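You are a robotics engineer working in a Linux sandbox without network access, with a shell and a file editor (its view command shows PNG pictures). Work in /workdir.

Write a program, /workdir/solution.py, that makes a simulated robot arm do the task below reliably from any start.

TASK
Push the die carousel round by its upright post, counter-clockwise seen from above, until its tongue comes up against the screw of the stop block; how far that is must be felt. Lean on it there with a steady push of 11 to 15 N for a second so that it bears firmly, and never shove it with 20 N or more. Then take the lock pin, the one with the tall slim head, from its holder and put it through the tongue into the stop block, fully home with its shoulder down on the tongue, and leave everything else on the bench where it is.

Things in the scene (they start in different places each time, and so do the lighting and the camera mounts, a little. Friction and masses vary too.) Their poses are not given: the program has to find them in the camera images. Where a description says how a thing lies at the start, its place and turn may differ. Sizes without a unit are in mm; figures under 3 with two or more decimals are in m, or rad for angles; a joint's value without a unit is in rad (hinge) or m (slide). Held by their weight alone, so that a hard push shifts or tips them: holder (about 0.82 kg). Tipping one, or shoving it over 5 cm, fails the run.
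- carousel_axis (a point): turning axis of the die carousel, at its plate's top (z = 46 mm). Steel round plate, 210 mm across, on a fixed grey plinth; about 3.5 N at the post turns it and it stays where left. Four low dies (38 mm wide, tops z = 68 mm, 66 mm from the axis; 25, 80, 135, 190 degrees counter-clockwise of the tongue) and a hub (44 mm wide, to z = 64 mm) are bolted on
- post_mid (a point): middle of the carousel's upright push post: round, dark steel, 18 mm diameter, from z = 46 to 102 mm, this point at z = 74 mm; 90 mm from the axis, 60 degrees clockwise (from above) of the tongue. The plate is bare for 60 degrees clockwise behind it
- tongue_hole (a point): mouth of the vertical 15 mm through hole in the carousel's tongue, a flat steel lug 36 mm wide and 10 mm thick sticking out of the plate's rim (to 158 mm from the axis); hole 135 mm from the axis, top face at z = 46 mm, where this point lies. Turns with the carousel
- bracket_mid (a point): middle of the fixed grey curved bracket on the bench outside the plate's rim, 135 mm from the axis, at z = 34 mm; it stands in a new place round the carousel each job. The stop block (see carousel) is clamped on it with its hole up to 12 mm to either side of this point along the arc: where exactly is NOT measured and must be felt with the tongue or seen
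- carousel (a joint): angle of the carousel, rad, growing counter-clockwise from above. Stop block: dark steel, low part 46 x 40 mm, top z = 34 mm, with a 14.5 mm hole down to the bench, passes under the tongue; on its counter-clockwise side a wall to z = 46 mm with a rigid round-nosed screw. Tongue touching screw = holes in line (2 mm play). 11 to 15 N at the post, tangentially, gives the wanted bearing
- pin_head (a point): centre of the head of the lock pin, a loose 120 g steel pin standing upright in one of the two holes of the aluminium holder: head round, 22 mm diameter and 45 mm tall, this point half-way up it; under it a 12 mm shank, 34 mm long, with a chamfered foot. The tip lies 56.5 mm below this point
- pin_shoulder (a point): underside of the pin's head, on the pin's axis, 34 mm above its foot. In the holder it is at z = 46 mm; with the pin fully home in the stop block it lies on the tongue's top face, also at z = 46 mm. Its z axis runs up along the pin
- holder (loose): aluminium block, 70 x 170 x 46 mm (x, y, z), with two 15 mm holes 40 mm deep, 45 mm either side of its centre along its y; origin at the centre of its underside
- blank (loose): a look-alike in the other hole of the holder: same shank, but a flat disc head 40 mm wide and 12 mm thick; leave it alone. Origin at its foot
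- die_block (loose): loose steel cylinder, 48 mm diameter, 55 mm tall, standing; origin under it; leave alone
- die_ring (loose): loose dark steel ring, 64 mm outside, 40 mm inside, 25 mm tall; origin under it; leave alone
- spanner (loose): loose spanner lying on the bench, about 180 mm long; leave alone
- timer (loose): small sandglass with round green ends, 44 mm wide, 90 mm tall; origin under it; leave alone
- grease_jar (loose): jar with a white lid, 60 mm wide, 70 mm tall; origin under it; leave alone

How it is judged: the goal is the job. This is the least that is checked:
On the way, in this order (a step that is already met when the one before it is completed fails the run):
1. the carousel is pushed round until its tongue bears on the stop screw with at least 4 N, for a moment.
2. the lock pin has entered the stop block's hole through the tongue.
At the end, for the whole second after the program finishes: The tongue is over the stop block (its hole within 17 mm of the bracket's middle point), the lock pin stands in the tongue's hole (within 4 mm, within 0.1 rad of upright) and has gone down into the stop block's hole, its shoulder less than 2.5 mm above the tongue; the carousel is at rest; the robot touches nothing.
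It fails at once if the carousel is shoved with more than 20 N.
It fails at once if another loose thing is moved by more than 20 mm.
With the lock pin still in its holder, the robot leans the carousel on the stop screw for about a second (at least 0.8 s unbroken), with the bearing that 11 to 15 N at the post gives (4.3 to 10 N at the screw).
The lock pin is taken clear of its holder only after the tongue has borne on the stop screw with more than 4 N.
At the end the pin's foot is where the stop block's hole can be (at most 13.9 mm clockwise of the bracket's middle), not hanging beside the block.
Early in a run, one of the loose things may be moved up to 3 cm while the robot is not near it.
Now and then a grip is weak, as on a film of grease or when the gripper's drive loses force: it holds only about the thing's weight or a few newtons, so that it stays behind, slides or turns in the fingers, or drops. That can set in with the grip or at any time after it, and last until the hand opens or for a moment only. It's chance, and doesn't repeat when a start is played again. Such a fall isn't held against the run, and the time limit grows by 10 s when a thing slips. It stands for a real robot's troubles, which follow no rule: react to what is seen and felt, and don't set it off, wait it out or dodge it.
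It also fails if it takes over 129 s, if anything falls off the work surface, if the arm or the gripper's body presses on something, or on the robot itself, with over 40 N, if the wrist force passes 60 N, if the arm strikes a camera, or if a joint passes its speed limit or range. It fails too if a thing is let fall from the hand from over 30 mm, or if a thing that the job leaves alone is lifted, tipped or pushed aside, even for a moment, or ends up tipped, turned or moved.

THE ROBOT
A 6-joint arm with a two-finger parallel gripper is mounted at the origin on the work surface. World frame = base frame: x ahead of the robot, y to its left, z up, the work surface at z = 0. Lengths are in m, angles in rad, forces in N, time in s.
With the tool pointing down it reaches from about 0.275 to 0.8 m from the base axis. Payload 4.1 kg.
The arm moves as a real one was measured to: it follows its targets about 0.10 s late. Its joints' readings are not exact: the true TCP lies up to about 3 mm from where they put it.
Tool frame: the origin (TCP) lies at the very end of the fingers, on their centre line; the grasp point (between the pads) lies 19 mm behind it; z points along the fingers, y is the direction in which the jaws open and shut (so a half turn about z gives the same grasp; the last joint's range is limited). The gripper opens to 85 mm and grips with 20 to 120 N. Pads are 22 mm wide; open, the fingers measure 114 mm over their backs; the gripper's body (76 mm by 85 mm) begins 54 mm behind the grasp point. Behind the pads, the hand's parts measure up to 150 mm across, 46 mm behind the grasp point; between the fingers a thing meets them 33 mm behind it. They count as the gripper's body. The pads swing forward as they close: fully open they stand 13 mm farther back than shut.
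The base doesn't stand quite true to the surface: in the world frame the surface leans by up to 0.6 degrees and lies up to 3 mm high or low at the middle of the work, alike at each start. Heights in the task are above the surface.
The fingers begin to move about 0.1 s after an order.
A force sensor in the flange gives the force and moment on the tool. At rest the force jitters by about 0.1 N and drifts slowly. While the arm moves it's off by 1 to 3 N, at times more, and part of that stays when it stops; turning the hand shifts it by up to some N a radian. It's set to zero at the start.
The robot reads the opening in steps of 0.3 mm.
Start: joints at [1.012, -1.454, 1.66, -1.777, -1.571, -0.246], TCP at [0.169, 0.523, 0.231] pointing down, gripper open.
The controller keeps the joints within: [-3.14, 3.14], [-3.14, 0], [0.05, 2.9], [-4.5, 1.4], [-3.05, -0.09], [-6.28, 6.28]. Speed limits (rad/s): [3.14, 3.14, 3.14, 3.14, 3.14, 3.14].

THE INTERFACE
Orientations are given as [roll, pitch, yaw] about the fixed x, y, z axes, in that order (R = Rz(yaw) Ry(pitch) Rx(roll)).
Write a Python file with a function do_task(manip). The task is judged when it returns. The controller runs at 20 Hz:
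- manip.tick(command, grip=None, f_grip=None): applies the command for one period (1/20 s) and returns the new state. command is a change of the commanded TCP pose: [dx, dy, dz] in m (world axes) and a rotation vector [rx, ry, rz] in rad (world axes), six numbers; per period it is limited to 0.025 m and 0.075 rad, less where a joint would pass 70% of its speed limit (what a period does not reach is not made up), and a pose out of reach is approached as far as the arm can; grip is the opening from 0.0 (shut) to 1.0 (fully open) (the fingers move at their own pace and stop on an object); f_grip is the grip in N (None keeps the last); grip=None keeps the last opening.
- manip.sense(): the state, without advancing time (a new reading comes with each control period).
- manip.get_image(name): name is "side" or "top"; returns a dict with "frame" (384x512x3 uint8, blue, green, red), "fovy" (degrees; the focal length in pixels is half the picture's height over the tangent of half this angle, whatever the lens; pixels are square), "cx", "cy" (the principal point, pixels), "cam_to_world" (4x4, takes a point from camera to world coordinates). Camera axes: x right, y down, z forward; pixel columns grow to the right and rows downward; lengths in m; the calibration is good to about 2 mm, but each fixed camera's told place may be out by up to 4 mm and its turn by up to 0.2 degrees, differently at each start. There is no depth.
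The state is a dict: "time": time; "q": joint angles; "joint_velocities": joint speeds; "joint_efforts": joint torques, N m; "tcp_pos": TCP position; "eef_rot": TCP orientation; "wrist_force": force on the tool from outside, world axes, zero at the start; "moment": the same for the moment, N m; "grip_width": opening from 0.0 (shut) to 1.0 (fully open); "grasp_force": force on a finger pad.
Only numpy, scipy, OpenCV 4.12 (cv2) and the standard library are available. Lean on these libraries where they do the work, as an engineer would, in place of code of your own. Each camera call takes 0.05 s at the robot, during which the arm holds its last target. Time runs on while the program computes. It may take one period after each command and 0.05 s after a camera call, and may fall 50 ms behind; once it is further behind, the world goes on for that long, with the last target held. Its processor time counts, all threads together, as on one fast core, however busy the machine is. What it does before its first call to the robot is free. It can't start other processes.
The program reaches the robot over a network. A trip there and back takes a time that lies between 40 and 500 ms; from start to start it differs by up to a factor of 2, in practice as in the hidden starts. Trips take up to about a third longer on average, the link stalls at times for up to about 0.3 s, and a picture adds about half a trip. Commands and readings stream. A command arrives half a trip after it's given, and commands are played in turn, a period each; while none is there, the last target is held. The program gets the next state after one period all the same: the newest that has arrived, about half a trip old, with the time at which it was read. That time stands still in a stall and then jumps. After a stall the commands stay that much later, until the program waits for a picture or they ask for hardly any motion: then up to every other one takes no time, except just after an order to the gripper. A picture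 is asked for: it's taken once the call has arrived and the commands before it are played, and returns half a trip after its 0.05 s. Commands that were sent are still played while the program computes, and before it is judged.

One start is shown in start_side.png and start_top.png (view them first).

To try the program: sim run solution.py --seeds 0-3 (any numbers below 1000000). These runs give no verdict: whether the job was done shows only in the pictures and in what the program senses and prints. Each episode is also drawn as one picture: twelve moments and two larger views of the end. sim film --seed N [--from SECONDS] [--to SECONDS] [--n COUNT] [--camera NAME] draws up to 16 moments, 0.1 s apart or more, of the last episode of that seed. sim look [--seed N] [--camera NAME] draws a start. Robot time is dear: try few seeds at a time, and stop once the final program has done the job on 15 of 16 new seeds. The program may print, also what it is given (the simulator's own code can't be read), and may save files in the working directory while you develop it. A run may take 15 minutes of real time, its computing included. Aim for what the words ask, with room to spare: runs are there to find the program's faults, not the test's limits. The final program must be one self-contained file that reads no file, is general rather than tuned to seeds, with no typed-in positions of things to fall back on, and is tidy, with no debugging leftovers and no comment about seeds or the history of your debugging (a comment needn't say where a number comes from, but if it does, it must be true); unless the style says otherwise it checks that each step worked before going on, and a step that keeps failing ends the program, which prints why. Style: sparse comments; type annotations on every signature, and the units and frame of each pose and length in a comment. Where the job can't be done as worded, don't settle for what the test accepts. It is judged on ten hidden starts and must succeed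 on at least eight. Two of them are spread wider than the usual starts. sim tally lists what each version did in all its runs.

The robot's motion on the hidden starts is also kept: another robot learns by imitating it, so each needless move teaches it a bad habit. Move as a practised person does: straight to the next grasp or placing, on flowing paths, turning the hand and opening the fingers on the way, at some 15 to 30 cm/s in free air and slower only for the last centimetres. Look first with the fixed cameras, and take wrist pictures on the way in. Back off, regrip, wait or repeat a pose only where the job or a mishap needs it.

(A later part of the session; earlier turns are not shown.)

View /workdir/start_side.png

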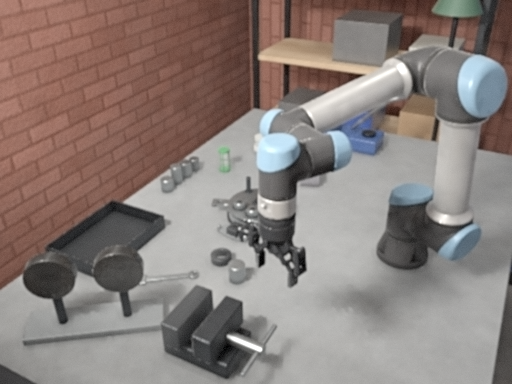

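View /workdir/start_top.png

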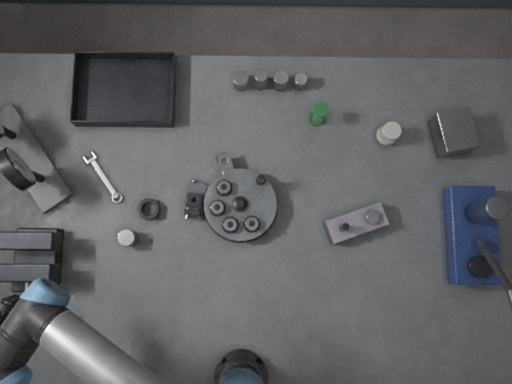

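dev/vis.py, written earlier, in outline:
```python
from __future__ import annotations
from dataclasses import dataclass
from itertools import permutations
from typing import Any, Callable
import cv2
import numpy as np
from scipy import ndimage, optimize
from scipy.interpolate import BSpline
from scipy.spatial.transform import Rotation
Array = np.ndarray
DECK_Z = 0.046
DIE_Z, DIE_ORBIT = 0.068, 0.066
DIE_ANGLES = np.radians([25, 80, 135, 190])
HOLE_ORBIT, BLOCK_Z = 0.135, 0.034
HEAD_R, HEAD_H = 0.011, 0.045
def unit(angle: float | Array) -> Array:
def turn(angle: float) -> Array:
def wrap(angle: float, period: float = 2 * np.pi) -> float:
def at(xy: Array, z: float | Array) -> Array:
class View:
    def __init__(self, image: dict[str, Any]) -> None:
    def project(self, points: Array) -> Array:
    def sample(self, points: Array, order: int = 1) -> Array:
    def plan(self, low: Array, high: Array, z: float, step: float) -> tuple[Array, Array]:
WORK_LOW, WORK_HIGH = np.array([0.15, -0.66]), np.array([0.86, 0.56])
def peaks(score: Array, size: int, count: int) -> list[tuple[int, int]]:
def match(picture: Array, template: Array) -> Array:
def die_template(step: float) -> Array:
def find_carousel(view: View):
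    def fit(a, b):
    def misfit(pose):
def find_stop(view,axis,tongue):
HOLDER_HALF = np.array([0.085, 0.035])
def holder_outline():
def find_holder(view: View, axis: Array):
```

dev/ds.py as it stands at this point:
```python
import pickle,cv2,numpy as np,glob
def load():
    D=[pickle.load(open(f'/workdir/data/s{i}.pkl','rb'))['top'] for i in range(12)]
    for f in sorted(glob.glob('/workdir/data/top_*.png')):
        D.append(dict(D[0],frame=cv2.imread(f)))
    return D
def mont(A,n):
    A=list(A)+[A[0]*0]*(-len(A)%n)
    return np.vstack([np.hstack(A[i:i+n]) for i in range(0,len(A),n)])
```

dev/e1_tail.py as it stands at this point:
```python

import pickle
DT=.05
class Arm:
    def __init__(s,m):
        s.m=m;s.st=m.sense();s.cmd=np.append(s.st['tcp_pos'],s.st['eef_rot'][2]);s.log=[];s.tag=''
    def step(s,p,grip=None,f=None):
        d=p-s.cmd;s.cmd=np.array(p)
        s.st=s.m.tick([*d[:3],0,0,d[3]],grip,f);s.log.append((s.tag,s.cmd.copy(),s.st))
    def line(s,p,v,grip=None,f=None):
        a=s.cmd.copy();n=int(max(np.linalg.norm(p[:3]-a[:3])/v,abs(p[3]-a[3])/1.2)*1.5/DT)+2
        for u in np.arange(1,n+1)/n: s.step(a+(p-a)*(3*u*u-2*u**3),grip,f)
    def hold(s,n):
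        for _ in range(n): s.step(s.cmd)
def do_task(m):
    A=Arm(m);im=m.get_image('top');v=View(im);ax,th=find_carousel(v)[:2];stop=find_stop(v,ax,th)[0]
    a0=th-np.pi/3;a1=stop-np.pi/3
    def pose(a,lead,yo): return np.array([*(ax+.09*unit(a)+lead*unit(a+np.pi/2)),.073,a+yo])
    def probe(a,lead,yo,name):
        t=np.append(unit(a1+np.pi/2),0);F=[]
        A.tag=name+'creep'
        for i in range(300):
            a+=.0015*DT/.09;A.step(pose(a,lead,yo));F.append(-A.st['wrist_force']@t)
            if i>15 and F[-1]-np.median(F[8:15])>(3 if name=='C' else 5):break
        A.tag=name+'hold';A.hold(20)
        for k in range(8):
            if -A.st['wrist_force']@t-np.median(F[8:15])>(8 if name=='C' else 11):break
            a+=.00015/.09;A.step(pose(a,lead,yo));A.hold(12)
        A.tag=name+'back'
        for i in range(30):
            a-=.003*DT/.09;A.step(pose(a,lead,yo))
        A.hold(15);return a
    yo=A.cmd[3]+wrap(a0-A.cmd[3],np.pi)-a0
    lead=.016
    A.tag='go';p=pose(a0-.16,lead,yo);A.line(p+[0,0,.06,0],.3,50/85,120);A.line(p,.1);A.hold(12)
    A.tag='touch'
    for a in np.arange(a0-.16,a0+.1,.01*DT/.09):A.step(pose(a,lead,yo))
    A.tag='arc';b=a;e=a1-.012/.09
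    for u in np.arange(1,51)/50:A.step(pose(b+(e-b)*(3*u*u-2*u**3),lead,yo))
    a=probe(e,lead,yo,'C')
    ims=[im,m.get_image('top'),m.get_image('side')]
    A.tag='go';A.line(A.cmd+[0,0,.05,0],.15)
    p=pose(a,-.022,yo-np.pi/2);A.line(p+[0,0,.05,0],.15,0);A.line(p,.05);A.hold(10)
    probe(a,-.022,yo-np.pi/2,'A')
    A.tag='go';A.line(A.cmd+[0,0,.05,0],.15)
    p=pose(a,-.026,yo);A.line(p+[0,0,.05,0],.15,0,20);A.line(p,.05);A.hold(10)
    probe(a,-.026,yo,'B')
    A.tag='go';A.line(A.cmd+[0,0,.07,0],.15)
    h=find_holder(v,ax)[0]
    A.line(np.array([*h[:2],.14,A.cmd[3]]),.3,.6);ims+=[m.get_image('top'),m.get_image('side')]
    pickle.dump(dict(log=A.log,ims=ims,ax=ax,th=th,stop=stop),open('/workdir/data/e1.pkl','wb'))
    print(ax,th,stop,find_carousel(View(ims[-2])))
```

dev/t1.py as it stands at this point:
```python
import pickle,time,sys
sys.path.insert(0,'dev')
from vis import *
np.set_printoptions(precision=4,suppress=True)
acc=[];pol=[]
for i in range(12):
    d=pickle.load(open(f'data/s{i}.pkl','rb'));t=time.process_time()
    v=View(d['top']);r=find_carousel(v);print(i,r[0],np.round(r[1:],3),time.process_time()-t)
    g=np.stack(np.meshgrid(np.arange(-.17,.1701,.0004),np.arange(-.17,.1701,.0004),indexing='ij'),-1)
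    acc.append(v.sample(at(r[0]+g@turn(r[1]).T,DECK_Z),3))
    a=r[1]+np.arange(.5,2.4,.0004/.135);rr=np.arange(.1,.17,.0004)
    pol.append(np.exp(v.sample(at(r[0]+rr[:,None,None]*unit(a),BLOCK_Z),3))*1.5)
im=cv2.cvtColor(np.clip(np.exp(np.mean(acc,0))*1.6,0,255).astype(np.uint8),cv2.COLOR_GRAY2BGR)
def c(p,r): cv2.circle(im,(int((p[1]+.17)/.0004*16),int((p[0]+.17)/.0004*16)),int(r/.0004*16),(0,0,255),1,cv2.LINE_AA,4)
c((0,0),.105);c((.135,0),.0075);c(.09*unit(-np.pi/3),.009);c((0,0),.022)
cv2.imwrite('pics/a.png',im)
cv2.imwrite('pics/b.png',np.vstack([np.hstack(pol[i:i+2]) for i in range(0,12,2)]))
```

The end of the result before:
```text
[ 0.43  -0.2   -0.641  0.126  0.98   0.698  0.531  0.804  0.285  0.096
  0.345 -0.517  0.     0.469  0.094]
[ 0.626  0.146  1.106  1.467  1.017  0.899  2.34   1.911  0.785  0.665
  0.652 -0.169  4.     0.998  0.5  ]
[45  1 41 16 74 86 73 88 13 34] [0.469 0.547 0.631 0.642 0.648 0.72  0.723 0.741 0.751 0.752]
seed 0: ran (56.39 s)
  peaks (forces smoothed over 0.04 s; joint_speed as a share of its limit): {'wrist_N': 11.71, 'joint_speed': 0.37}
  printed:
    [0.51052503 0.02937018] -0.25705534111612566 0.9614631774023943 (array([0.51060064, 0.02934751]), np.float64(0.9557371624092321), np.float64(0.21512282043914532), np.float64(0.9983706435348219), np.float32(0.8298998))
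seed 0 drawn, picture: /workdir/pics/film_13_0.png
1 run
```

```bash
cd /workdir; python3 -c "import matplotlib" ; cat > dev/plot.py <<'E'
import cv2,numpy as np
def plot(t,panels,name,W=1800,H=260):
    out=[]
    for title,ys in panels:
        im=np.full((H,W,3),255,np.uint8);ys=np.atleast_2d(ys);lo,hi=np.nanmin(ys),np.nanmax(ys)+1e-9
        X=lambda x:60+(x-t[0])/(t[-1]-t[0])*(W-70);Y=lambda y:H-18-(y-lo)/(hi-lo)*(H-30)
        def ticks(a,b,n):
            s=10**np.floor(np.log10((b-a)/n));s*=[k for k in (1,2,5,10) if (b-a)/s/k<=n][0];return np.arange(np.ceil(a/s)*s,b,s)
        for y in ticks(lo,hi,10):cv2.line(im,(60,int(Y(y))),(W,int(Y(y))),(220,)*3);cv2.putText(im,'%.4g'%round(y,6),(2,int(Y(y))+4),0,.4,(0,0,0))
        for x in ticks(t[0],t[-1],35):cv2.line(im,(int(X(x)),0),(int(X(x)),H-15),(220,)*3);cv2.putText(im,'%.4g'%x,(int(X(x))-8,H-3),0,.4,(0,0,0))
        for y,c in zip(ys,[(0,0,220),(0,150,0),(220,0,0),(0,0,0)]):cv2.polylines(im,[np.stack([X(t),Y(y)],1).astype(np.int32)],False,c,1,cv2.LINE_AA)
        cv2.putText(im,title,(70,14),0,.5,(0,0,0));out.append(im)
    cv2.imwrite(name,np.vstack(out))
E
cat > dev/p1.py <<'E'
import sys,pickle;sys.path.insert(0,'dev')
from plot import *;from vis import *
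d=pickle.load(open('data/e1.pkl','rb'));L=d['log'];g=lambda k:np.array([l[2][k] for l in L]);C=np.array([l[1] for l in L])
t=g('time');P=g('tcp_pos');F=g('wrist_force');M=g('moment');a=d['stop']-np.pi/3;T=unit(a+np.pi/2);R=unit(a)
plot(t,[('F tan rad z',[F[:,:2]@T,F[:,:2]@R,F[:,2]]),('M',M.T[:2]),('Mz',M[:,2]),('tan pos',np.clip([(P[:,:2]-d['ax'])@T*1e3,(C[:,:2]-d['ax'])@T*1e3],-40,30)),('grip',[g('grip_width')*85,g('grasp_force')]),('yaw',C[:,3])],'pics/a.png')
for i,l in enumerate(L):
    if l[0][1:]=='hold' and i%8==0:print(l[0],round(t[i],2),np.round([(C[i,:2]-d['ax'])@T*1e3,(P[i,:2]-d['ax'])@T*1e3,F[i,:2]@T,l[2]['grip_width']*85,l[2]['grasp_force']],2))
I=[cv2.resize(i['frame'],None,fx=1.7,fy=1.7) for i in d['ims'][1:]];cv2.imwrite('pics/b.png',np.vstack([np.hstack(I[:2]),np.hstack(I[2:])]))
E
python3 dev/p1.py
```

View /workdir/pics/a.png

View /workdir/pics/b.png

```text
Chold 18.73 [ 16.22  15.26 -18.66  50.05   4.23]
Chold 19.13 [ 16.22  15.27 -19.07  50.05   4.25]
Chold 19.53 [ 16.37  15.27 -19.09  50.05   4.26]
Chold 19.92 [ 16.37  15.29 -20.14  50.05   4.78]
Chold 20.33 [ 16.52  15.29 -19.92  50.05   4.77]
Chold 20.73 [ 16.52  15.32 -20.74  50.05   5.28]
Chold 21.13 [ 16.67  15.37 -22.15  50.05   5.79]
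Ahold 33.52 [-19.74 -20.93  -8.63  -0.     4.34]
Ahold 33.92 [-19.74 -20.88 -10.45  -0.     5.06]
Ahold 34.32 [-19.59 -20.9  -10.18  -0.     5.06]
Ahold 34.71 [-19.59 -20.83 -11.1   -0.     5.6 ]
Bhold 46.72 [-23.06 -23.82 -17.82  -0.     3.43]
Bhold 47.12 [-23.06 -23.82 -17.79  -0.     3.42]
Bhold 47.52 [-22.91 -23.84 -17.8   -0.     3.42]
Bhold 47.92 [-22.91 -23.79 -18.95  -0.     3.9 ]
Bhold 48.32 [-22.76 -23.73 -19.94  -0.     4.34]
Bhold 48.71 [-22.61 -23.75 -20.    -0.     4.4 ]
Bhold 49.12 [-22.61 -23.7  -20.6   -0.     4.9 ]
Traceback (most recent call last):
  File "<string>", line 1, in <module>
    import matplotlib
ModuleNotFoundError: No module named 'matplotlib'
```

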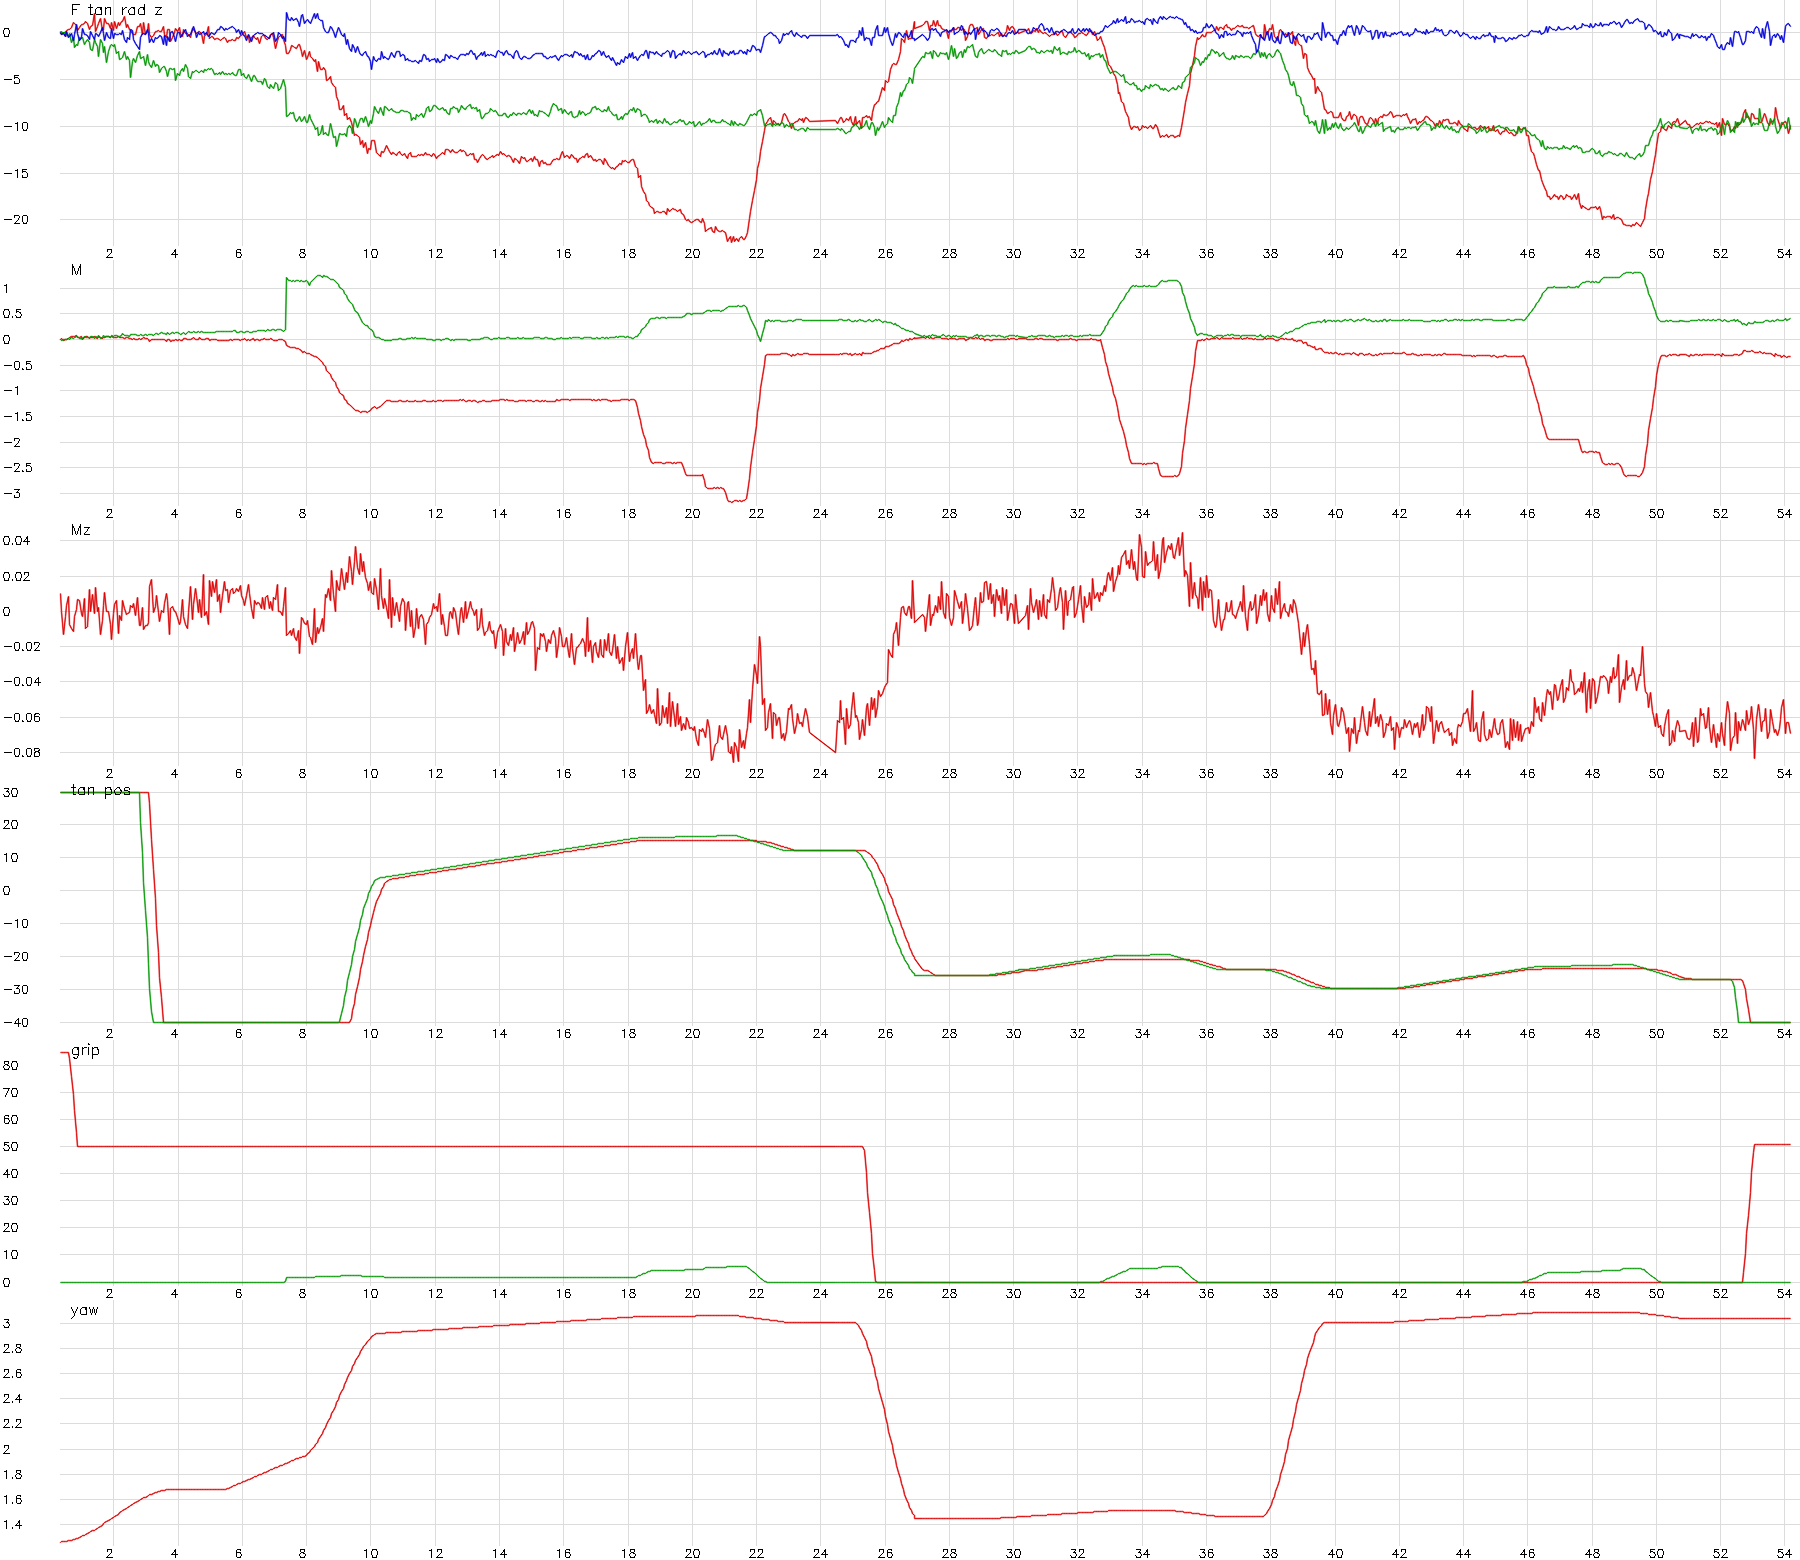

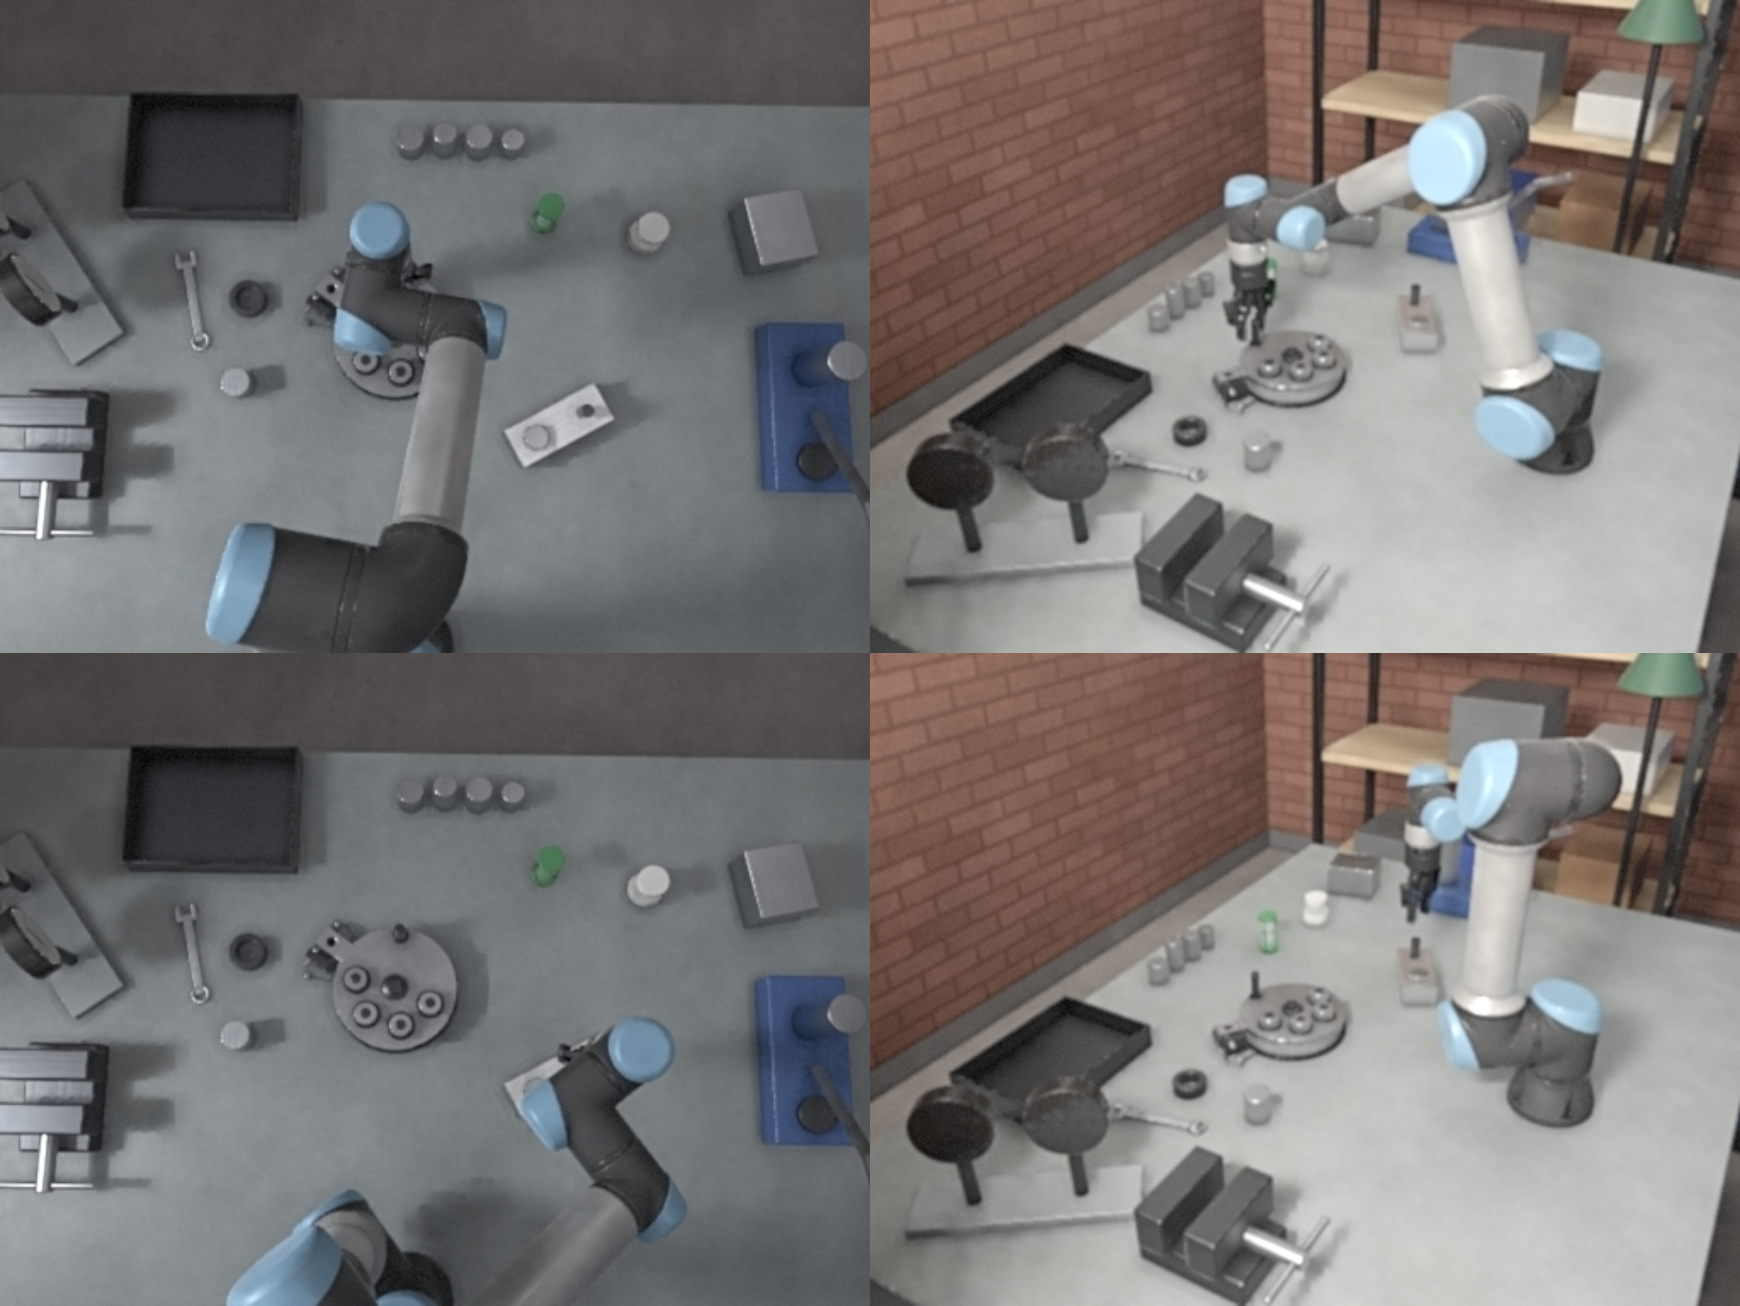

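```bash
cd /workdir; cat > dev/t4.py <<'E'
import sys,time,pickle
sys.path.insert(0,'dev')
from vis import *
from ds import *
np.set_printoptions(precision=3,suppress=True,linewidth=200)
def links(tcp):
    reach=np.hypot(*tcp[:2]);h=np.arctan2(tcp[1],tcp[0])-np.arcsin(.133/reach)
    r,z=np.sqrt(reach**2-.133**2),tcp[2]+.257
    w=np.array([r-.1,z]);s=np.array([0,.1625]);d=np.linalg.norm(w-s)
    e=s+.425*unit(np.arctan2(*(w-s)[::-1])+np.arccos(np.clip((.425**2+d*d-.392**2)/(2*.425*d),-1,1)))
    P=lambda r,l,z:at(turn(h)@[r,l],z)
    return P,r,z,w,e
d=pickle.load(open('data/e1.pkl','rb'));s=d['log'][-1][2];q=s['q']
print('wrist z - tcp z',.1625-.425*np.sin(q[1])-.3922*np.sin(q[1]+q[2])-s['tcp_pos'][2])
WZ=.1625-.425*np.sin(q[1])-.3922*np.sin(q[1]+q[2])-s['tcp_pos'][2]
def mask(v,tcp):
    P,r,z,w,e=links(tcp+[0,0,WZ-.257]);m=np.zeros(v.grey.shape,np.uint8)
    for a,b,R in [(P(0,.138,.16),P(e[0],.138,e[1]),.065),(P(e[0],.15,e[1]),P(e[0],0,e[1]),.065),(P(e[0],.007,e[1]),P(w[0],.007,z),.045),(P(w[0],0,z),P(w[0],.133,z),.05),(P(w[0]-.02,.133,z),P(r,.133,z+.02),.05),(P(r,.133,z),P(r,.133,tcp[2]+.02),.045),(P(r,.133,tcp[2]+.07),P(r,.133,tcp[2]+.1),.075)]:
        for p in np.linspace(a,b,20):
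            cv2.circle(m,np.round(v.project(p)).astype(int),int(v.focal*R/((p-v.pose[:3,3])@v.pose[:3,2]))+1,1,-1)
    return m
out=[]
for im,tcp in ((d['ims'][1],[l for l in d['log'] if l[0]=='Cback'][-1][2]['tcp_pos']),(d['ims'][3],s['tcp_pos'])):
    f=im['frame'].copy();cv2.drawContours(f,cv2.findContours(mask(View(im),tcp),0,1)[0],-1,(0,0,255));out.append(cv2.resize(f,None,fx=1.7,fy=1.7))
cv2.imwrite('pics/b.png',np.hstack(out))
A=[]
for i,im in enumerate(load()):
    v=View(im);r=find_carousel(v);st=find_stop(v,r[0],r[1]);h=find_holder(v,r[0])[0]
    a=st[0]-np.pi/3;m=mask(v,at(r[0]+.09*unit(a)+.016*unit(a+np.pi/2),.073))
    f=im['frame'].copy();f[m>0,2]=200
    c=np.round(v.project(at(h[:2]-.045*unit(h[2]),.046))).astype(int)
    cv2.polylines(f,[np.round(16*v.project(at(h[:2]+np.array([[.04,.035],[.04,-.035],[-.13,-.035],[-.13,.035]])@turn(h[2]).T,.046))).astype(np.int32)],True,(0,255,0),1,cv2.LINE_AA,4)
    A.append(cv2.resize(f[c[1]-40:c[1]+40,c[0]-45:c[0]+45],None,fx=1.7,fy=1.7))
cv2.imwrite('pics/a.png',mont(A,12))
# straightness of the far bench edge
for im in load()[:12]:
    g=cv2.GaussianBlur(im['frame'].astype(np.float32),None,1);g=np.linalg.norm(np.gradient(g,axis=0),axis=2)
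    v=View(im);us=np.r_[3:60,200:510];ys=[]
    for u in us:
        k=30+g[30:68,u].argmax();a,b,c=g[k-1:k+2,u];ys.append(k+.5*(a-c)/(a-2*b+c))
    x=(us-v.centre[0])/v.focal;y=(np.array(ys)-v.centre[1])/v.focal
    f=optimize.least_squares(lambda p:(y*(1+p[2]*(x*x+y*y))-p[0]-p[1]*x)/(1+p[2]*(x*x+3*y*y))*v.focal,[np.median(y),0,0],loss='cauchy',f_scale=.3);print(f.x,np.median(abs(f.fun)))
E
python3 dev/t4.py
```

View /workdir/pics/a.png

View /workdir/pics/b.png

```text
wrist z - tcp z 0.27280479150699505
[-0.274  0.014  0.   ] 0.050805300791196904
[-0.324  0.027  0.007] 0.1206711486372408
[-0.283 -0.007  0.   ] 0.07723946588413627
[-0.291  0.011  0.001] 0.05010572984117178
[-0.258 -0.023 -0.004] 0.10820787830466101
[-0.275 -0.     0.004] 0.051147819467150316
[-0.265  0.019  0.002] 0.07786726274303968
[-0.269  0.021  0.001] 0.05619418535776541
[-0.271  0.034 -0.065] 0.22192716169722065
[-0.266  0.013  0.001] 0.06192904250102075
[-0.268 -0.037 -0.009] 0.09770996948418245
[-0.286 -0.009  0.004] 0.05290680192895935
```

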